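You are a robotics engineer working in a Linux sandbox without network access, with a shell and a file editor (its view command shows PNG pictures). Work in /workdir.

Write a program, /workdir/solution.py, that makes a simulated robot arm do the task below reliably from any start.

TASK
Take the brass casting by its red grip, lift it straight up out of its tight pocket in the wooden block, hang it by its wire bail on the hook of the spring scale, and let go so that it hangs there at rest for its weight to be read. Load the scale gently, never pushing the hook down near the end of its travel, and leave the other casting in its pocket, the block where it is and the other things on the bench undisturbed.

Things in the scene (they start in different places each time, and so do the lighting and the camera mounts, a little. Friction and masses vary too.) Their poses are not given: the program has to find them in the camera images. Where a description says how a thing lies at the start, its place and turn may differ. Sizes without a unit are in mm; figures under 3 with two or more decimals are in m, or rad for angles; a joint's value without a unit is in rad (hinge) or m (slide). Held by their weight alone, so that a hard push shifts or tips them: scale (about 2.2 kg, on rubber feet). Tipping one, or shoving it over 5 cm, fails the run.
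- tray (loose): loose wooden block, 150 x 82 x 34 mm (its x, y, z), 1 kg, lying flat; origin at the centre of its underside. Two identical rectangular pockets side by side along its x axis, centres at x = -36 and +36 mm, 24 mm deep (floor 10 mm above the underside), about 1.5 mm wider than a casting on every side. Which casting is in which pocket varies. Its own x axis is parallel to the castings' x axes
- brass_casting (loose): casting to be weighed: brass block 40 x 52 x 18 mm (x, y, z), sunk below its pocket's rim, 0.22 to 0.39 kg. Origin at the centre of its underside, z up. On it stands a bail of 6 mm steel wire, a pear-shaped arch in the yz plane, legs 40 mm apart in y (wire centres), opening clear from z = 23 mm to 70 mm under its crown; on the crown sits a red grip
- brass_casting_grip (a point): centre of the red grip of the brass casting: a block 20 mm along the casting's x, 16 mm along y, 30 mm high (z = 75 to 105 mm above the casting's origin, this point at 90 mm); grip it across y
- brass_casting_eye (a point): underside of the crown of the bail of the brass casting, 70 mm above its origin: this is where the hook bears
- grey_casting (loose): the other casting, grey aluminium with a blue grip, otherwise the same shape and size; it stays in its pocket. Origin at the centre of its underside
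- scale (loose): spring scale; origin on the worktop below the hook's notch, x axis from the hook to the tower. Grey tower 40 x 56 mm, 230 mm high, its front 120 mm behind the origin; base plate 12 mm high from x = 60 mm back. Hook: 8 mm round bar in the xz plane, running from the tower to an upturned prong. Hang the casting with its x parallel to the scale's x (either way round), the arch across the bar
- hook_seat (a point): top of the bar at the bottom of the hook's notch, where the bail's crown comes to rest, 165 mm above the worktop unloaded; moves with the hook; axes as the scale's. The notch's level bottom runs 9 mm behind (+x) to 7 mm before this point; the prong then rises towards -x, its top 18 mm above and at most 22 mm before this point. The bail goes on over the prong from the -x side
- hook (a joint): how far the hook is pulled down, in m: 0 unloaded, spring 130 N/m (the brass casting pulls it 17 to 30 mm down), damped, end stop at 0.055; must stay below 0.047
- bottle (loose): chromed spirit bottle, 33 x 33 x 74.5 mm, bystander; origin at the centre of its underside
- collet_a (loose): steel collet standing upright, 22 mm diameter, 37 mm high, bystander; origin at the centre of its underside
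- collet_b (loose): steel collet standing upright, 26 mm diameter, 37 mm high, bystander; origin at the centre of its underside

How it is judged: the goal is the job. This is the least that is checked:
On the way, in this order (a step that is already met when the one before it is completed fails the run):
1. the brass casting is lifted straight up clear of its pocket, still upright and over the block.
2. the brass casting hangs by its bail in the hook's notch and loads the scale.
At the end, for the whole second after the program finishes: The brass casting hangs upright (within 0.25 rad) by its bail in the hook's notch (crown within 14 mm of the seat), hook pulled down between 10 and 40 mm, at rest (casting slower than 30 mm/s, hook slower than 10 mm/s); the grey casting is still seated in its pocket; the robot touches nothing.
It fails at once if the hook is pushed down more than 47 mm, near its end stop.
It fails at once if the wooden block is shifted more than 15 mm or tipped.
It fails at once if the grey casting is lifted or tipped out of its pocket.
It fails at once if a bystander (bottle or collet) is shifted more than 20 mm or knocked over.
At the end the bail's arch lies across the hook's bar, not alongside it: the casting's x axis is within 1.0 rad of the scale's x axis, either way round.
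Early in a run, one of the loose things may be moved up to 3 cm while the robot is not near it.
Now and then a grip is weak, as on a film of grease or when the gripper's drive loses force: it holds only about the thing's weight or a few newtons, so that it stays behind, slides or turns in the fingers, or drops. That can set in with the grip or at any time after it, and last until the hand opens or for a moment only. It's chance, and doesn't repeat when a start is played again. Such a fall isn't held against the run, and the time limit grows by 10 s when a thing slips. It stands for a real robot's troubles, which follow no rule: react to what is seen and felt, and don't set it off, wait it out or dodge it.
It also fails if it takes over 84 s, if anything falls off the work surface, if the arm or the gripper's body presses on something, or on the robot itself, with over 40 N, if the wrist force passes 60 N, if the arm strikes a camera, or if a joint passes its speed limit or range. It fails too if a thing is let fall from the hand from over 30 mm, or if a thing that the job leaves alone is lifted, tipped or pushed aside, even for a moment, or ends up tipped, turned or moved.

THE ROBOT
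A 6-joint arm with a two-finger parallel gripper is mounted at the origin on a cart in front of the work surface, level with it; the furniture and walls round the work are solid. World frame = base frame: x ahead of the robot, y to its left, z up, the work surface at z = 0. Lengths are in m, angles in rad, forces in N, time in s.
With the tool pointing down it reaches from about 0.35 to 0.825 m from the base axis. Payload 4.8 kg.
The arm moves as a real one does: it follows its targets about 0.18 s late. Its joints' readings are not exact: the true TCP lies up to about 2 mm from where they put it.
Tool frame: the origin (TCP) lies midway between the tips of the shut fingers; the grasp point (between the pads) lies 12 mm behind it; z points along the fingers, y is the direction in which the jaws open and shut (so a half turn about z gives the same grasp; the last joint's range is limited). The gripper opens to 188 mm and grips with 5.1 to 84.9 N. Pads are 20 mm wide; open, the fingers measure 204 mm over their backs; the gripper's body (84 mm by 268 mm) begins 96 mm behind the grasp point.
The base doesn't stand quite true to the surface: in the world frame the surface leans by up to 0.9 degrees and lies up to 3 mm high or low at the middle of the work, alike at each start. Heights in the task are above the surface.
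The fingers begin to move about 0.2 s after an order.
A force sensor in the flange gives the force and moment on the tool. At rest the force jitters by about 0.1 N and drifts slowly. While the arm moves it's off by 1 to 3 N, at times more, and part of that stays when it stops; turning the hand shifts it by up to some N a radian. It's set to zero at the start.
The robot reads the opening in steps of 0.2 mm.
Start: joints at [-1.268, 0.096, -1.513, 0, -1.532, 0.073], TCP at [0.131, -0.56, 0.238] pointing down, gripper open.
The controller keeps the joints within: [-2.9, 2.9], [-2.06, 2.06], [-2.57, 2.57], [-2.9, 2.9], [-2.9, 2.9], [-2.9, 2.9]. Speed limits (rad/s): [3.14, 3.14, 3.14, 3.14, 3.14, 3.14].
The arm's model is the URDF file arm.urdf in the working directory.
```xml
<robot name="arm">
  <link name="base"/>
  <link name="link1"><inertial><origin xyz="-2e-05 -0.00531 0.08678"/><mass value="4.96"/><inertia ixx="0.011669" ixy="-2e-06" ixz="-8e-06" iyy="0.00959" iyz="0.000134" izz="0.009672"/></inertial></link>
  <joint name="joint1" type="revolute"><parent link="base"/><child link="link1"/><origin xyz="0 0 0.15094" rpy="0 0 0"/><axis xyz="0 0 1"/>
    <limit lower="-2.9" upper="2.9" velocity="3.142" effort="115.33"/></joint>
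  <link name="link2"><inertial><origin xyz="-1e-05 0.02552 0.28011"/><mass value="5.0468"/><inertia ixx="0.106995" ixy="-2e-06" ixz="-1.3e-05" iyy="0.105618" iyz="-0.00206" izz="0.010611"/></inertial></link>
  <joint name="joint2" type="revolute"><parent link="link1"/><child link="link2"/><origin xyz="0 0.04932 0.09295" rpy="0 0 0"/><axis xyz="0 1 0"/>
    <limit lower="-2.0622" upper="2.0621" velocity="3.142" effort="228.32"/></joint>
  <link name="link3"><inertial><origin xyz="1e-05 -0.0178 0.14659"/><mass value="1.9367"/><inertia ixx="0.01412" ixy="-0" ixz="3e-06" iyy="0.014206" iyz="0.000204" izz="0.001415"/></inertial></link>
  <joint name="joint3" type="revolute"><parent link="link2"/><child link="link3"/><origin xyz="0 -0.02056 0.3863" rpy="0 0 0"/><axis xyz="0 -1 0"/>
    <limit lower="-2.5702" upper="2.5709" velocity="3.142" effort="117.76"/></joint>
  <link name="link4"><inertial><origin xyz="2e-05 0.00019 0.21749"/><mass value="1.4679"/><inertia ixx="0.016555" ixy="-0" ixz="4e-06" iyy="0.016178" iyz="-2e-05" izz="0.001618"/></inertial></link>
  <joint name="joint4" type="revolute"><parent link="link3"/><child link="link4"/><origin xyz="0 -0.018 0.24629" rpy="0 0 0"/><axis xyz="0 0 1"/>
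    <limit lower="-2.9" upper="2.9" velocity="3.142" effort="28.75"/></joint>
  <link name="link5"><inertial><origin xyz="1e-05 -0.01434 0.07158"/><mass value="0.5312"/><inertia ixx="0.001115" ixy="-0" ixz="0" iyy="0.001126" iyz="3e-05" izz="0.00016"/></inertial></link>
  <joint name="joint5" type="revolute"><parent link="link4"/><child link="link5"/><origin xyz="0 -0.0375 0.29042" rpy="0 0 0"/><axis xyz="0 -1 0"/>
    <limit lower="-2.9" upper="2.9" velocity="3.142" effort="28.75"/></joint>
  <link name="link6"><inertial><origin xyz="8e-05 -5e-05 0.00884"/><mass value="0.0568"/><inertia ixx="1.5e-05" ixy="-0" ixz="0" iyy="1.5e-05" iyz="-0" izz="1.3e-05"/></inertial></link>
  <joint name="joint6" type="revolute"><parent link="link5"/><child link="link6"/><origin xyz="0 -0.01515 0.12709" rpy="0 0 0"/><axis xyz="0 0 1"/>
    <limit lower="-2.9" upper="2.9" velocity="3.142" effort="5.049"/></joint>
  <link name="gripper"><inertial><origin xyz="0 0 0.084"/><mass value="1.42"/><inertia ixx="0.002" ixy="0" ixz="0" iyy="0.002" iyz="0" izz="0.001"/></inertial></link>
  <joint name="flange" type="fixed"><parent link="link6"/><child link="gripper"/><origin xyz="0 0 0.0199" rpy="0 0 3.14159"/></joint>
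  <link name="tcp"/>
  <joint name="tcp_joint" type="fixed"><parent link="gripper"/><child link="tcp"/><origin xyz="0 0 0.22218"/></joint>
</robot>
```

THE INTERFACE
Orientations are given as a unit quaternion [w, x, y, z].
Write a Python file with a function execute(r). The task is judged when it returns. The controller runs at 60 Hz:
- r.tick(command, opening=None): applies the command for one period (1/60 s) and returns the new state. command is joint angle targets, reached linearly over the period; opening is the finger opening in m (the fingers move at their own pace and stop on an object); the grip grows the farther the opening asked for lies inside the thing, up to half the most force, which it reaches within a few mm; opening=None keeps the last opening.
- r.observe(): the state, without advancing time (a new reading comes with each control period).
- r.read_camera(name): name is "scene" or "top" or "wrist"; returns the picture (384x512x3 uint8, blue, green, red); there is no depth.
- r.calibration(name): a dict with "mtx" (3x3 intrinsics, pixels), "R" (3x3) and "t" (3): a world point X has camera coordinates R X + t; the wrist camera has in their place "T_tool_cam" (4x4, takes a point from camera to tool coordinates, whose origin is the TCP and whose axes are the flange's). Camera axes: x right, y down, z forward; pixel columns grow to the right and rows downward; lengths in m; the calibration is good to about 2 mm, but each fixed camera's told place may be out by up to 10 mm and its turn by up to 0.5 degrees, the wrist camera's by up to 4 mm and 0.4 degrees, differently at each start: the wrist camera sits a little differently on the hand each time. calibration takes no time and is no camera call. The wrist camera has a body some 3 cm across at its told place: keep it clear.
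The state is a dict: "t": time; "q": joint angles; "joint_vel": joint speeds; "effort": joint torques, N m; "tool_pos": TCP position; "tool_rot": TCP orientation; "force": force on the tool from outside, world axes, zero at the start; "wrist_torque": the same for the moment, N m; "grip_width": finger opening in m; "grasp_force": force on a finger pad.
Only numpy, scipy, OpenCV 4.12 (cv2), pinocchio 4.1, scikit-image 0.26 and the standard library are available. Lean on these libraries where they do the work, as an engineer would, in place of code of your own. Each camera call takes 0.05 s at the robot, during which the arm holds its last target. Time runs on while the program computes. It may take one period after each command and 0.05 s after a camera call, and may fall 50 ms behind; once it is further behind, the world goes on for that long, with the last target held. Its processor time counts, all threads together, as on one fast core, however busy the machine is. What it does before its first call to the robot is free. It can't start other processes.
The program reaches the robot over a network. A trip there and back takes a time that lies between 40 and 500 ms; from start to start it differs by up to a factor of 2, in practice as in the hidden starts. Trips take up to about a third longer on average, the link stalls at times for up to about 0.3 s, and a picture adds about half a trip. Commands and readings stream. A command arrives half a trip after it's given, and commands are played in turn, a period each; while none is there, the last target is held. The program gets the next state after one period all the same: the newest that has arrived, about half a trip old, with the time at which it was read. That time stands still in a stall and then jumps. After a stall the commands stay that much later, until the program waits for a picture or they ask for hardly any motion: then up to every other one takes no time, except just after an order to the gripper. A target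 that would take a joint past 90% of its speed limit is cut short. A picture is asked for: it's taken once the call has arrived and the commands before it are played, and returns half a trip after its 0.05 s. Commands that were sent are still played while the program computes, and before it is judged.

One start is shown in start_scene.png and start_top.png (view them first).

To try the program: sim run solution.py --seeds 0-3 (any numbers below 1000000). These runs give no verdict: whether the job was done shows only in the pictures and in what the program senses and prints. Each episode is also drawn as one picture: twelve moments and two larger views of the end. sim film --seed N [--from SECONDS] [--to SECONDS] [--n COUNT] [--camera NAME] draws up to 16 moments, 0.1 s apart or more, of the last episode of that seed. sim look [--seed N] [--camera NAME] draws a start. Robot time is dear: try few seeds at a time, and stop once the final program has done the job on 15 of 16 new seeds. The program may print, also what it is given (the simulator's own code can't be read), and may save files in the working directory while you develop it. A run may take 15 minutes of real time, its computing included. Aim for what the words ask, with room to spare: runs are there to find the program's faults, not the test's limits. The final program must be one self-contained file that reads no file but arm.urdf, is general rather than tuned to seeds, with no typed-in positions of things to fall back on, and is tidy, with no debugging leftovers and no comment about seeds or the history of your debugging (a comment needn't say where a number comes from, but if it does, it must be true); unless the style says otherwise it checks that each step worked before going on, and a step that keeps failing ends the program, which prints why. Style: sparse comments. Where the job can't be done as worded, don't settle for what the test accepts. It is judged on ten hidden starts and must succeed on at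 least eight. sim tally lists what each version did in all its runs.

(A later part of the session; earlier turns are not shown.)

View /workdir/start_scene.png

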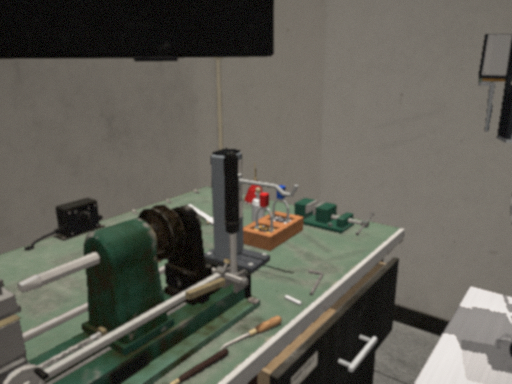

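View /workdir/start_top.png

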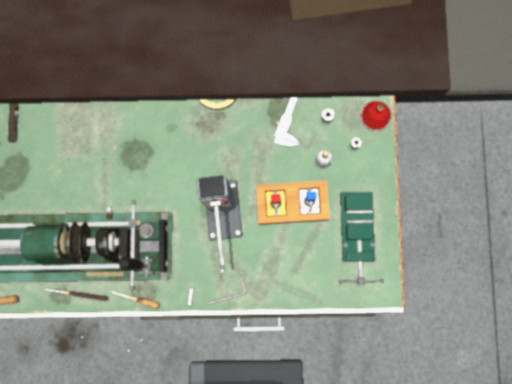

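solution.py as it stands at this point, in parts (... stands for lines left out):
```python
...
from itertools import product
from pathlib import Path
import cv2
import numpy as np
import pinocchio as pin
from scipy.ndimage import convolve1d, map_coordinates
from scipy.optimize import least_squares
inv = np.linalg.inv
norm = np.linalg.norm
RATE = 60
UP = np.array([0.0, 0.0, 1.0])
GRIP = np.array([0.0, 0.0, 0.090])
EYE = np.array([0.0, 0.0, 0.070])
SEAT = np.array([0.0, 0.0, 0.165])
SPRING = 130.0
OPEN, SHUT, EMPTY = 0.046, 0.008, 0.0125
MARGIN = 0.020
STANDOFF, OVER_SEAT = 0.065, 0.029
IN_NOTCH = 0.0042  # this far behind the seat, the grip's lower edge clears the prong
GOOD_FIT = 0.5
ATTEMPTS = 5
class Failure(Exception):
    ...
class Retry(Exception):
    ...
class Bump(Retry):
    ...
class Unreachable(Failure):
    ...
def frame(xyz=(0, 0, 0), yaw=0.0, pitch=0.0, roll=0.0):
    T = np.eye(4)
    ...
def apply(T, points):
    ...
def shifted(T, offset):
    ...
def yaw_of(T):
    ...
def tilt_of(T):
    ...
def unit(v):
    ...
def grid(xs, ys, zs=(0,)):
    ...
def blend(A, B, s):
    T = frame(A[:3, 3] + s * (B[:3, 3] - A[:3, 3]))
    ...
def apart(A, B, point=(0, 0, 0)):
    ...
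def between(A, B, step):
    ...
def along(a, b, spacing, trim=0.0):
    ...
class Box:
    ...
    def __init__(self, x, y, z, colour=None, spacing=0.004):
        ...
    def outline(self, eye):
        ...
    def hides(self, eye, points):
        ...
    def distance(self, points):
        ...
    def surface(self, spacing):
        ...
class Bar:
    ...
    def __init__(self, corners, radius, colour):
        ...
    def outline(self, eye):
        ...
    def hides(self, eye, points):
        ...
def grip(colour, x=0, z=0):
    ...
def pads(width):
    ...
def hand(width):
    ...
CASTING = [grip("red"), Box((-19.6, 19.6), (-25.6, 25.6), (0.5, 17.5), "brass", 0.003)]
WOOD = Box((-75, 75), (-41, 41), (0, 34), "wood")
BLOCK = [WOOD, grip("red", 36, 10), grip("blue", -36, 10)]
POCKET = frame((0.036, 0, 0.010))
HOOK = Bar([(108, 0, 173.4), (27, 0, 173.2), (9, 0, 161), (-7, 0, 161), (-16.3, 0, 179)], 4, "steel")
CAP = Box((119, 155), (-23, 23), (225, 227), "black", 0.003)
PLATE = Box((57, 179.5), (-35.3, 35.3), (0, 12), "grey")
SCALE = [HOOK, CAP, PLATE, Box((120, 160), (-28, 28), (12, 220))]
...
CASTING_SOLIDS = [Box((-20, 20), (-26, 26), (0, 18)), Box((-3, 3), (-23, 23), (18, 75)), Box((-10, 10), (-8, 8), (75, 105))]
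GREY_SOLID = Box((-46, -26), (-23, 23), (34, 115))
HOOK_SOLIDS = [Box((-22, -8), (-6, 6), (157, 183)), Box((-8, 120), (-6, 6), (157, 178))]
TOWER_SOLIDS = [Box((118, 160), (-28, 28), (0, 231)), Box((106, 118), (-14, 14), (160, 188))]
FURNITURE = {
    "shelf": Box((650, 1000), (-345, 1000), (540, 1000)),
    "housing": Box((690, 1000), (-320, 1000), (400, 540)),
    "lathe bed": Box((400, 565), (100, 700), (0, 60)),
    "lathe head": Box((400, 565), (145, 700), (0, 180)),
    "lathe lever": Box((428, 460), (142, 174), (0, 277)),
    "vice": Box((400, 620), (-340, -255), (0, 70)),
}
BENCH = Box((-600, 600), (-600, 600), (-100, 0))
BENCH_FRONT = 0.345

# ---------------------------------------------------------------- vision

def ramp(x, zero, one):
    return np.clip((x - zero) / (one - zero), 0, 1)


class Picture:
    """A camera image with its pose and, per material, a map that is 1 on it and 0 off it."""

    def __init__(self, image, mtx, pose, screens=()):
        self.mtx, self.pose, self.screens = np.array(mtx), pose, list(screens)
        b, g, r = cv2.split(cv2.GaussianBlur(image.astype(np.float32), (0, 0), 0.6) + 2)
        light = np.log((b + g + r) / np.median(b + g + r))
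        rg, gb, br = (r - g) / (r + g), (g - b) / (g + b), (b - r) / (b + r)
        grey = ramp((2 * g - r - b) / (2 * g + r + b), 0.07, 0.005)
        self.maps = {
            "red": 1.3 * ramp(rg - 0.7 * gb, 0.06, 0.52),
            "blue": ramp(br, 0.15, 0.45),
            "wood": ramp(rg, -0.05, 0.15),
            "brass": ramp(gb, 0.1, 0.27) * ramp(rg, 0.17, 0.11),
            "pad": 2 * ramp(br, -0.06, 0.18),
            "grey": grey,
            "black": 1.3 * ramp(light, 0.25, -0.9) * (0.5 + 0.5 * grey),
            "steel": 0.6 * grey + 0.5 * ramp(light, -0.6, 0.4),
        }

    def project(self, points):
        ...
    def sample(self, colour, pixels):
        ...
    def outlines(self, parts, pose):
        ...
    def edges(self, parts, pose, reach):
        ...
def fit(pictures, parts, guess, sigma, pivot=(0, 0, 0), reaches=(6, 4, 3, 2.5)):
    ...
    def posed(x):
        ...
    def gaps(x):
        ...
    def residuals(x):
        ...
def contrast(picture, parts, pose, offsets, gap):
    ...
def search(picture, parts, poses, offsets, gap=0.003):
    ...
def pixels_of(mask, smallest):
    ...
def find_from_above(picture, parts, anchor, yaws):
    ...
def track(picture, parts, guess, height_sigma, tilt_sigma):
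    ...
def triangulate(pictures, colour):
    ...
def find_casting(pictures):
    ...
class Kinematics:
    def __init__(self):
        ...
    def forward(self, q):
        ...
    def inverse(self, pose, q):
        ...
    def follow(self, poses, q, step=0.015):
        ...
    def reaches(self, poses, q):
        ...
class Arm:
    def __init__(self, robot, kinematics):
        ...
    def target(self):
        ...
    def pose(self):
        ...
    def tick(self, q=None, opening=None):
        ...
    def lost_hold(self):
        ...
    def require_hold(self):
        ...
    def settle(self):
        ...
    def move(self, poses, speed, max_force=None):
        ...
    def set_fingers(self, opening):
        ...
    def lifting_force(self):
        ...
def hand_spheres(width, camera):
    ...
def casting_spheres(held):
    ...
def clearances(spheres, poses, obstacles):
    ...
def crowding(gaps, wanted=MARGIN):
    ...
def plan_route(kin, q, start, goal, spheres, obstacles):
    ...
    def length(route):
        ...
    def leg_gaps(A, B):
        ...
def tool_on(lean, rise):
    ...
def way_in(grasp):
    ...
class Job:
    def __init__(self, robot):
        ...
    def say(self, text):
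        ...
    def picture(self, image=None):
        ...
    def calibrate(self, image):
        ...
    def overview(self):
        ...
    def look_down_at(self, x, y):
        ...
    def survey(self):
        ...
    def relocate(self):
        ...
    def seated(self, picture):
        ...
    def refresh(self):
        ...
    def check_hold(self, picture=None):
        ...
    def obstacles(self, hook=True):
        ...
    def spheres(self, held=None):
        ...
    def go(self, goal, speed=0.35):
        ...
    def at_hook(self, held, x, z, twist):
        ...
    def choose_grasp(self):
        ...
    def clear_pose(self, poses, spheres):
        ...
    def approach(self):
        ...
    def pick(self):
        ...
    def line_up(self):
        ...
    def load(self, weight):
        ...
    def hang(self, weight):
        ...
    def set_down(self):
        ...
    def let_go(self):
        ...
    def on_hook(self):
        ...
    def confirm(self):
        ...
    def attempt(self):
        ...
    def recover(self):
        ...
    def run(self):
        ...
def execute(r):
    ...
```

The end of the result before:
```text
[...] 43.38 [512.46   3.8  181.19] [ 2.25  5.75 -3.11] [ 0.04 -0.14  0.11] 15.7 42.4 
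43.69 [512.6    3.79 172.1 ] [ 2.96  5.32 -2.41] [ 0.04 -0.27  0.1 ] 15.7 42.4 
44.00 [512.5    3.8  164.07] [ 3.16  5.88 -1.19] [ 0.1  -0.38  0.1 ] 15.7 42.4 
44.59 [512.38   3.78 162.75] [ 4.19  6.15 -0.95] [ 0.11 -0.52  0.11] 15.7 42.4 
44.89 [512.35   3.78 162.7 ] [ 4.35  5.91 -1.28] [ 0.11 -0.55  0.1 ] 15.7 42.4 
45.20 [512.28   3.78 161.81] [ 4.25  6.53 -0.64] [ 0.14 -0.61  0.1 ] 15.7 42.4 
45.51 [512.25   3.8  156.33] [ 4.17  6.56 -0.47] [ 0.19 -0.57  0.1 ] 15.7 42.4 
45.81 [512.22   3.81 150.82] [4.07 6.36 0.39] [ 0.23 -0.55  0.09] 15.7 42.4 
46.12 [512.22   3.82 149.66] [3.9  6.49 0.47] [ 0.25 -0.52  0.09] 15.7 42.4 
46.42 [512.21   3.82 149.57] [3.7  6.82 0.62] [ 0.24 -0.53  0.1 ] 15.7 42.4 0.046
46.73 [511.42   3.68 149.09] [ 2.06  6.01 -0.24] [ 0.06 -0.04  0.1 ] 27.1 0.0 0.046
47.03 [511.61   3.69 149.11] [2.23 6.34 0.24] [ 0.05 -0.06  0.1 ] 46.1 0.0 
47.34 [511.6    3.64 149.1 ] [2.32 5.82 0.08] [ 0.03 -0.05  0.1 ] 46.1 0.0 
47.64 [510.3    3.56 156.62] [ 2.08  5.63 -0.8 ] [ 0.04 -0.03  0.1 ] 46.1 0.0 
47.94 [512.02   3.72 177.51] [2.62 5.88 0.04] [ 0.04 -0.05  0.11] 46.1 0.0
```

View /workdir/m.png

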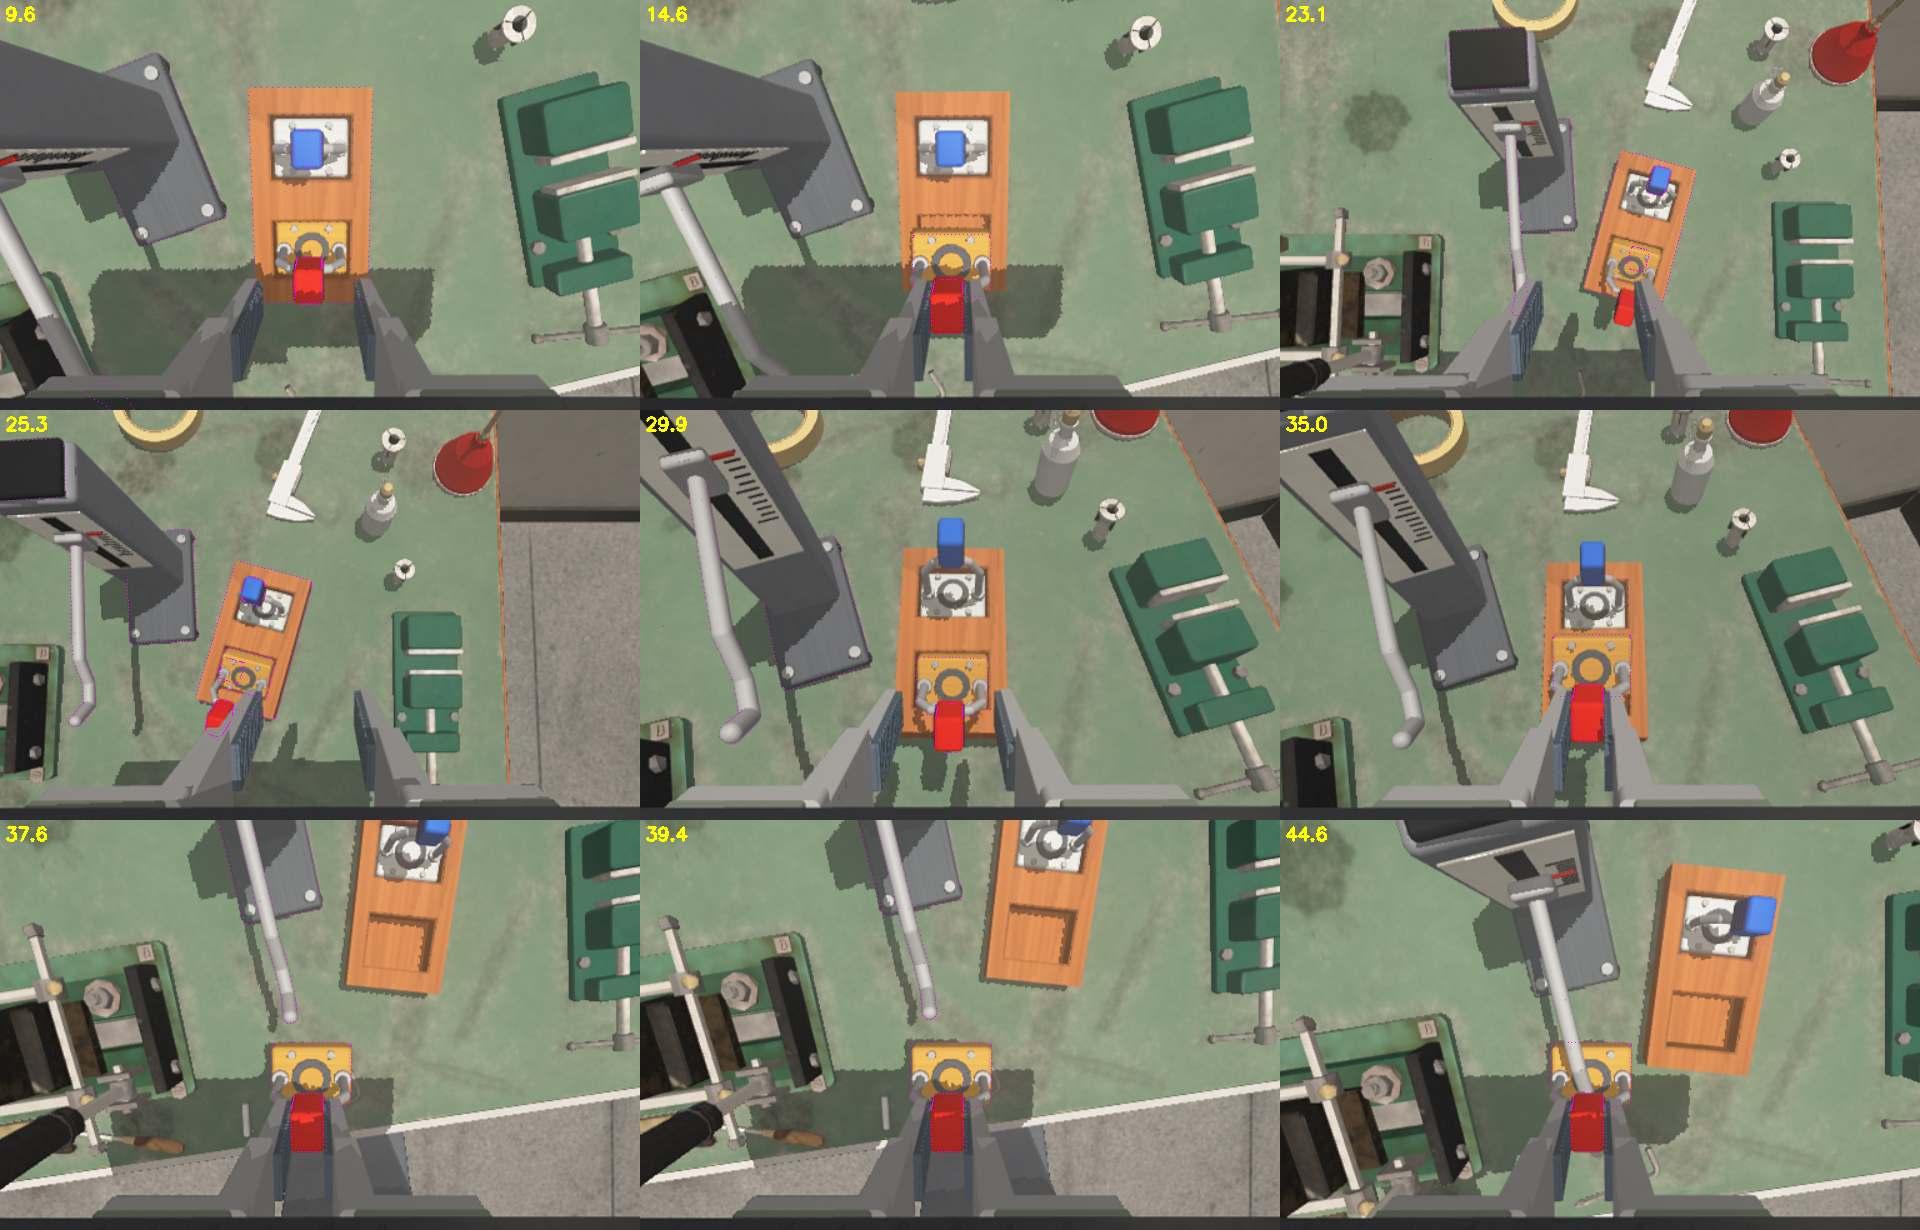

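```bash
cd /workdir; python3 - <<'E'
v=open('solution.py').read()
v=v.replace('''        b, g, r = cv2.split(cv2.GaussianBlur(image.astype(np.float32), (0, 0), 0.6) + 2)
        light = np.log((b + g + r) / np.median(b + g + r))
''','''        b, g, r = cv2.split(balanced(cv2.GaussianBlur(image.astype(np.float32), (0, 0), 0.6) + 2))
        total = b + g + r
        light = np.log(total / np.median(total))
''')
v=v.replace('''ramp(gb, 0.1, 0.27) * ramp(rg, 0.17, 0.11)''','''ramp((g - 0.44 * r - 0.56 * b) / total, 0.008, 0.055) * ramp((r - b) / total, 0.03, 0.22)''')
v=v.replace('''class Picture:''','''def balanced(image):
    """Take the tint of the light out, going by the green of the bench."""
    pixels = image[::4, ::4].reshape(-1, 3)
    ratios = pixels / pixels[:, 1:2]
    green = (abs(ratios[:, [0, 2]].mean(1) - 0.86) < 0.06) & (ratios[:, [0, 2]].max(1) < 0.97)
    if green.mean() < 0.03:
        return image
    return image * (np.array([0.862, 1, 0.858]) / np.median(ratios[green], axis=0)).astype(np.float32)


class Picture:''')
open('solution.py','w').write(v)
E
cat > dev/maps.py <<'E'
import sys,pickle;sys.path.insert(0,'.')
from solution import *
rows=[]
for n in sys.argv[1:]:
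    L=pickle.load(open(f'dev/logs/{n}.pkl','rb'));idx=sorted({i for i,c,_,_ in L['say'] if c==['red','brass']});row=[]
    for i in (idx[0],idx[1],idx[-1]):
        im=L['p'][i][1];p=Picture(im,np.eye(3),np.eye(4));b=balanced(im.astype(np.float32)+2)
        c=lambda a:cv2.resize(a[160:290,195:305],None,fx=3,fy=3,interpolation=0)
        row+=[c(b.clip(0,255).astype(np.uint8)),c((np.dstack([p.maps['pad']/2,p.maps['brass'],p.maps['red']/1.3])*255).astype(np.uint8))]
    print(n,b[100,100]/(im[100,100]+2));rows.append(np.hstack(row))
cv2.imwrite('m.png',np.vstack(rows))
E
python3 dev/maps.py 43776 7936 68064 45600 91392
```

View /workdir/m.png

```text
43776 [0.9966875 1.        1.0044878]
7936 [1.0505625 1.        0.9607183]
68064 [1.0121969 1.        0.9832555]
45600 [1.0203265 1.        0.9931644]
91392 [1.0119131 1.        0.9913379]
```

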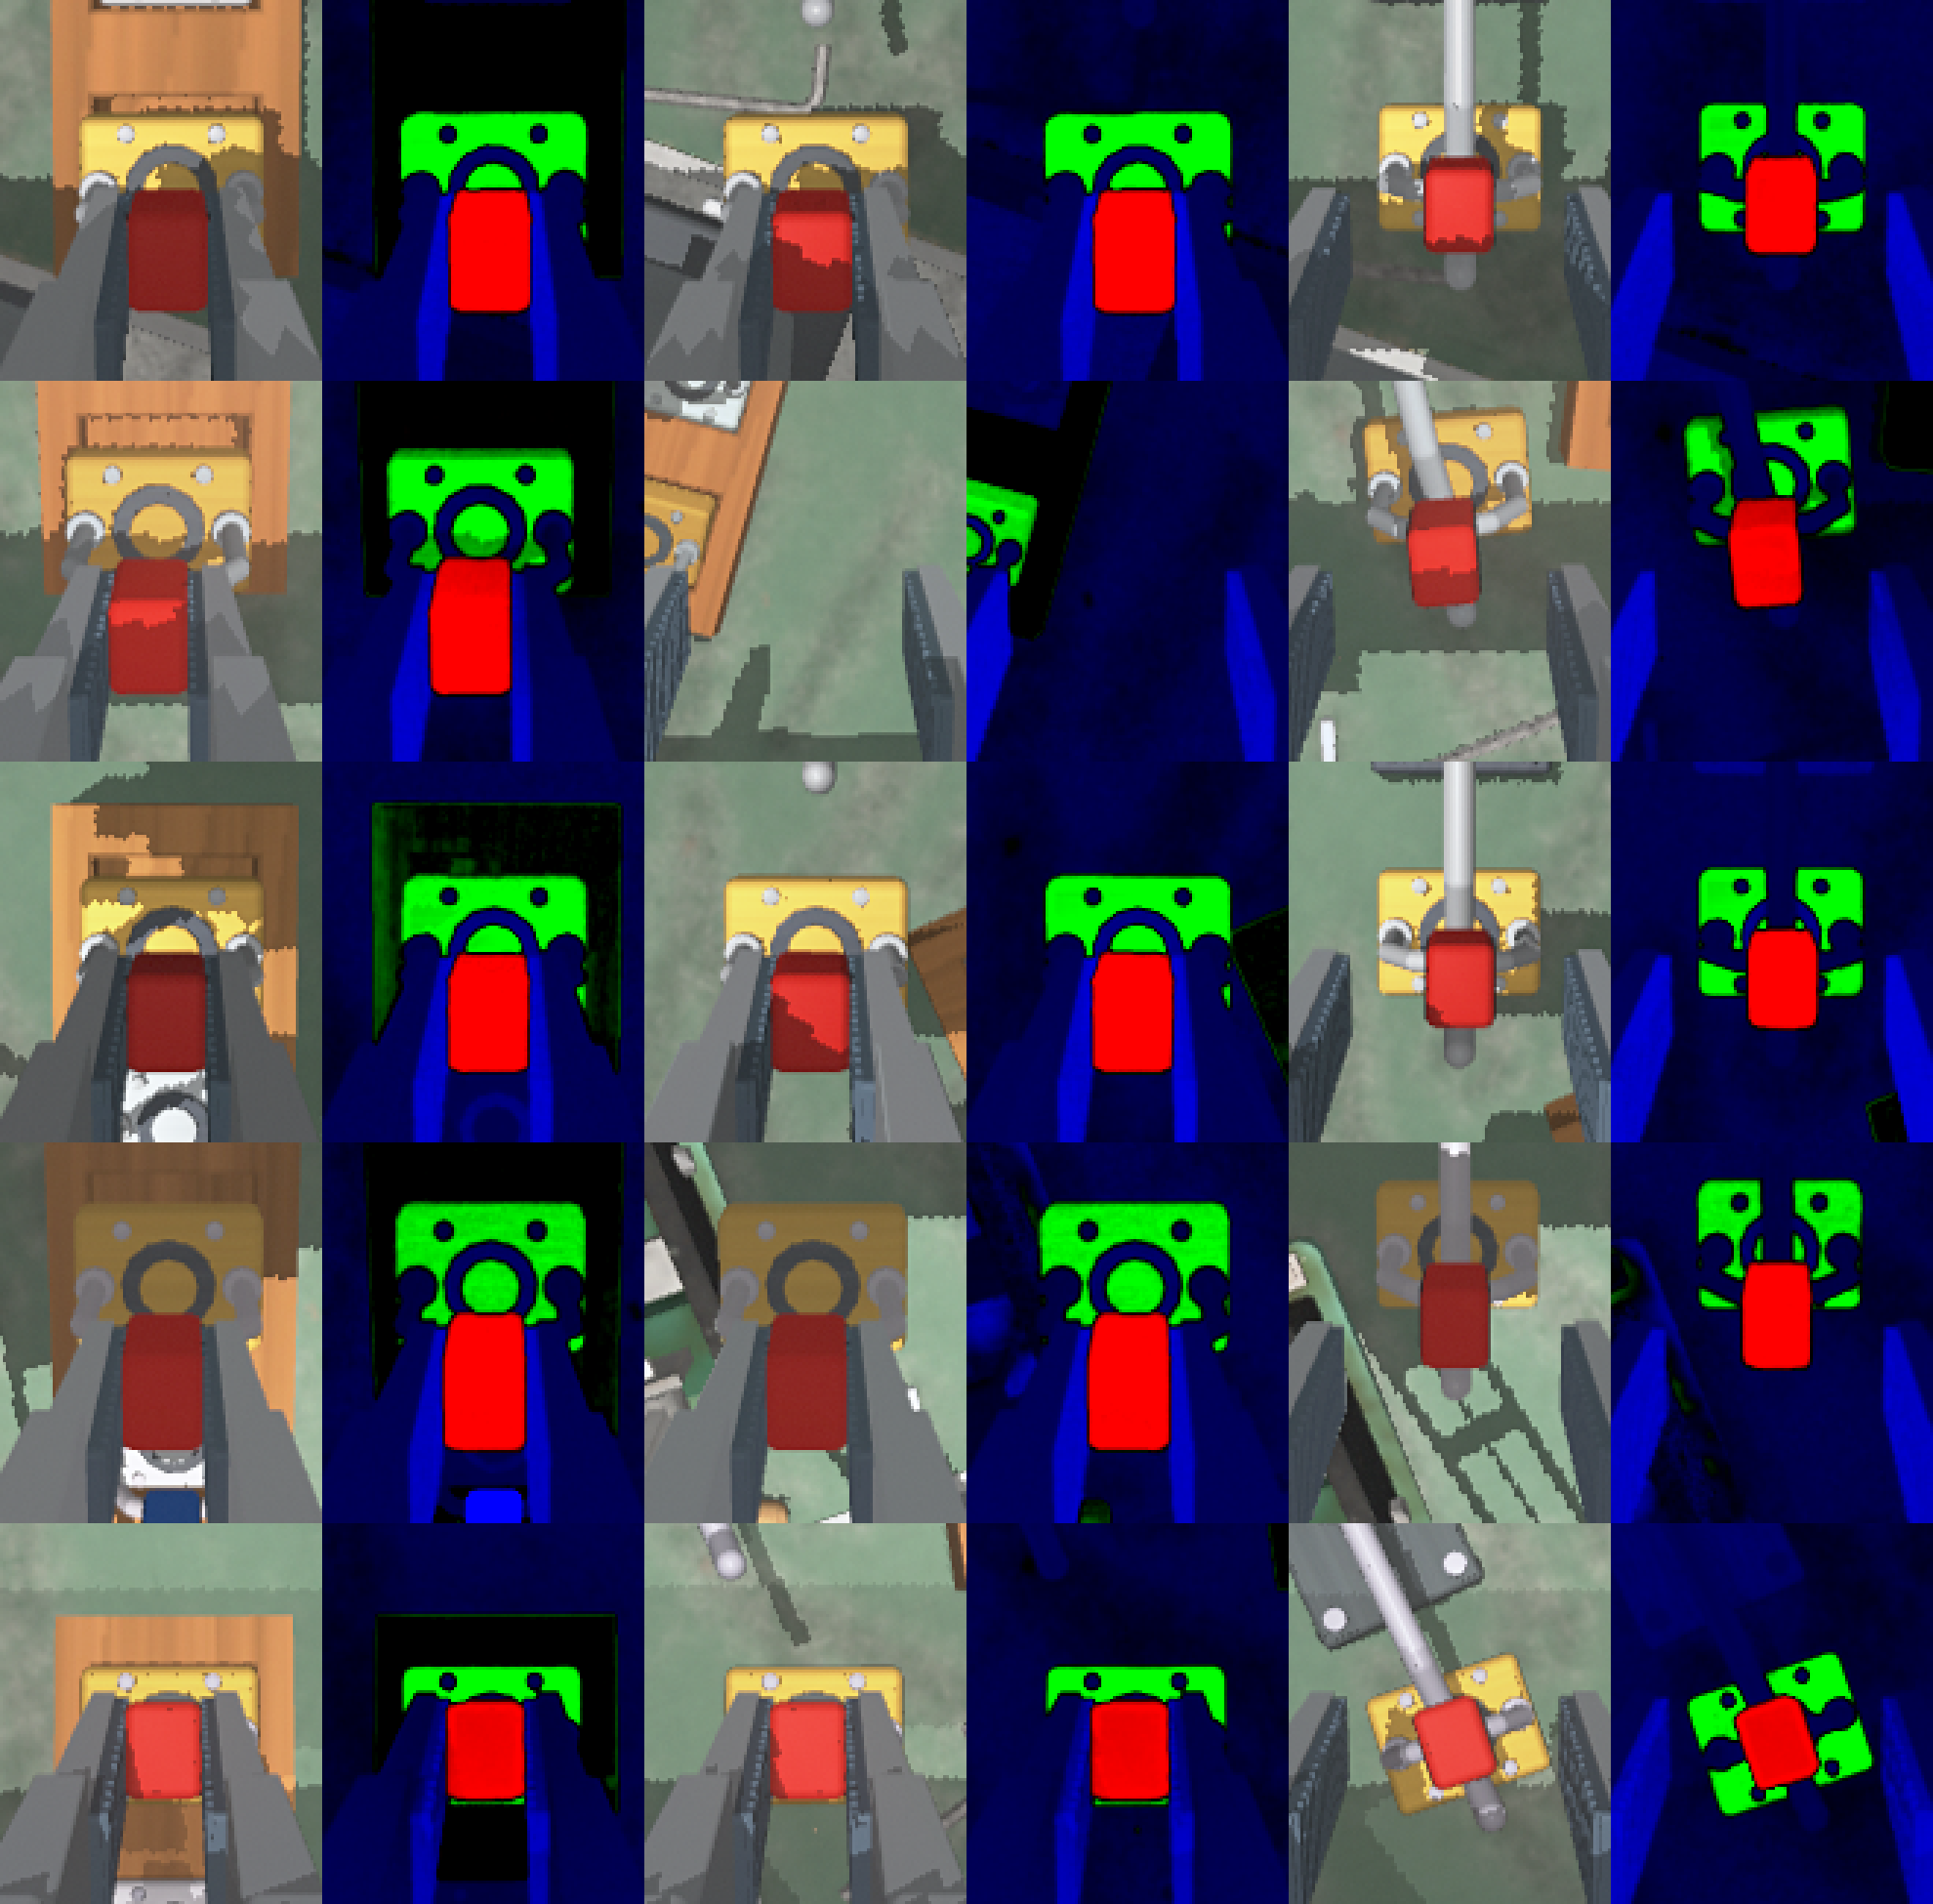

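```bash
cd /workdir; python3 - <<'E'
v=open('solution.py').read()
v=v.replace("balanced(cv2.GaussianBlur(image.astype(np.float32), (0, 0), 0.6) + 2)","balanced(image.astype(np.float32) + 2)")
v=v.replace('''        self.maps = {
''','''        maps = {
''').replace('''-0.6, 0.4),
        }
''','''-0.6, 0.4),
        }
        self.maps = {colour: cv2.GaussianBlur(m, (0, 0), 0.6) for colour, m in maps.items()}
''')
open('solution.py','w').write(v)
E
cat > dev/inh.py <<'E'
import sys,pickle;sys.path.insert(0,'.')
from solution import *
np.set_printoptions(precision=1,suppress=True,linewidth=190)
kin=Kinematics();D=[]
for n in sys.argv[1:]:
    L=pickle.load(open(f'dev/logs/{n}.pkl','rb'));K=L['cal']['wrist']['mtx'];S=L['say']
    idx=sorted({i for i,c,_,_ in S if c==['red','brass'] and L['p'][i][2]['grip_width']<.02})
    if n=='7936':idx=idx[:1]
    seat=[r[0] for i,c,r,_ in S if c==['red'] and i<idx[0]][-1]
    g=kin.forward([s for s,q,o in L['s'] if s['grasp_force']>30][0]['q'])
    if (inv(g)@seat)[0,0]<0:seat=seat@frame(yaw=np.pi)
    held=inv(g)@seat;held[1,3]=0
    for i in idx:
        st=L['p'][i][2];T=kin.forward(st['q']);cam=[c for k,_,_,c in S if k==i][-1]
        D.append((n,i,Picture(L['p'][i][1],K,cam,[(hand(.0157),T)]),T@held,np.arcsin(inv(held)[0,2])))
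    i=len(L['p'])-1;sc=[r[0] for k,c,r,_ in S if c[0]=='steel' and r[1]>.5][-1];T=kin.forward(L['p'][i][2]['q'])
    D.append((n,-1,Picture(L['p'][i][1],K,S[-1][3],[(hand(.046),T)]),S[-1][2][0],sc))
for n,i,p,E,x in D:
    if i<0:
        T,s=fit([p],CASTING,E,[.02]*3+[.1]*3,EYE);print(n,'hung',(apply(inv(x)@T,EYE)-SEAT)*1e3,round(s,2));continue
    T,s=fit([p],CASTING,E,[.004,.0007,.01,.01,.1,.01],GRIP)
    out=[]
    for part in CASTING:
        P,N,ed,_=p.edges([part],E,3);gap=((ed-p.project(apply(E,P)))*N).sum(1)
        out+=[np.median(gap[m]).round(2) if m.any() else None for m in(N[:,0]<-.7,N[:,0]>.7,N[:,1]<-.7,N[:,1]>.7)]
    print(n,i,'lean %.2f'%x,(apply(inv(E)@T,GRIP)-GRIP)*1e3,'pitch %.3f'%(inv(E)@T)[0,2],round(s,2),'LRTB',*out)
E
python3 dev/inh.py 43776 7936 68064 45600 91392
```

```text
43776 5 lean 0.15 [0.5 0.  1.1] pitch 0.005 0.74 LRTB 0.59 0.78 0.72 -0.22 0.2 -0.36 0.03 None
43776 6 lean 0.15 [0.4 0.  1.2] pitch 0.006 0.76 LRTB 0.47 0.67 0.75 0.11 0.2 -0.36 -0.3 None
43776 7 lean 0.15 [0.6 0.  1.2] pitch 0.006 0.76 LRTB 0.52 0.69 0.96 -0.23 0.2 -0.36 -0.06 None
43776 hung [  3.2   0.  -21.2] 0.82
7936 4 lean 0.00 [-0.6 -0.  -1.9] pitch 0.006 0.8 LRTB None None 0.69 -0.37 -1.54 -0.48 -0.75 -0.5
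7936 hung [  3.   0. -27.] 0.81
68064 4 lean 0.15 [-0.1 -0.  -0.8] pitch 0.005 0.83 LRTB 0.41 0.66 -0.04 -0.16 -0.14 -0.12 -0.57 None
68064 5 lean 0.15 [ 0.4 -0.   1.2] pitch 0.009 0.81 LRTB 0.59 0.55 0.12 -0.16 0.26 -0.24 -0.54 None
68064 6 lean 0.15 [0.4 0.  1.1] pitch 0.009 0.8 LRTB 0.58 0.48 0.09 -0.15 0.28 -0.24 -0.52 None
68064 7 lean 0.15 [ 0.7 -0.   2. ] pitch 0.010 0.73 LRTB 0.58 0.45 0.72 -0.14 0.36 -0.26 -0.47 None
68064 hung [  4.4  -0.1 -13.1] 0.87
45600 4 lean -0.00 [ 0.6 -0.   1.2] pitch 0.008 0.83 LRTB None None 0.32 -0.05 -0.47 0.32 -0.33 None
45600 5 lean -0.00 [ 0.  -0.  -0.2] pitch 0.005 0.81 LRTB None None 0.36 -0.06 -0.71 -0.04 -0.35 None
45600 6 lean -0.00 [ 0.5 -0.   0.9] pitch 0.007 0.77 LRTB None None 0.61 -0.01 -0.46 -0.09 -0.3 None
45600 hung [  5.8   0.2 -20.1] 0.78
91392 4 lean 0.30 [0.5 0.2 2.5] pitch 0.004 0.9 LRTB None None 0.83 -0.35 0.03 -0.33 0.27 0.51
91392 5 lean 0.30 [0.4 0.1 2.5] pitch 0.005 0.9 LRTB None None 0.81 -0.33 0.06 -0.27 0.17 0.56
91392 6 lean 0.30 [0.5 0.2 2.9] pitch 0.006 0.82 LRTB None None 1.23 -0.33 0.06 -0.32 0.08 0.58
91392 hung [  4.4   0.1 -14.4] 0.86
```

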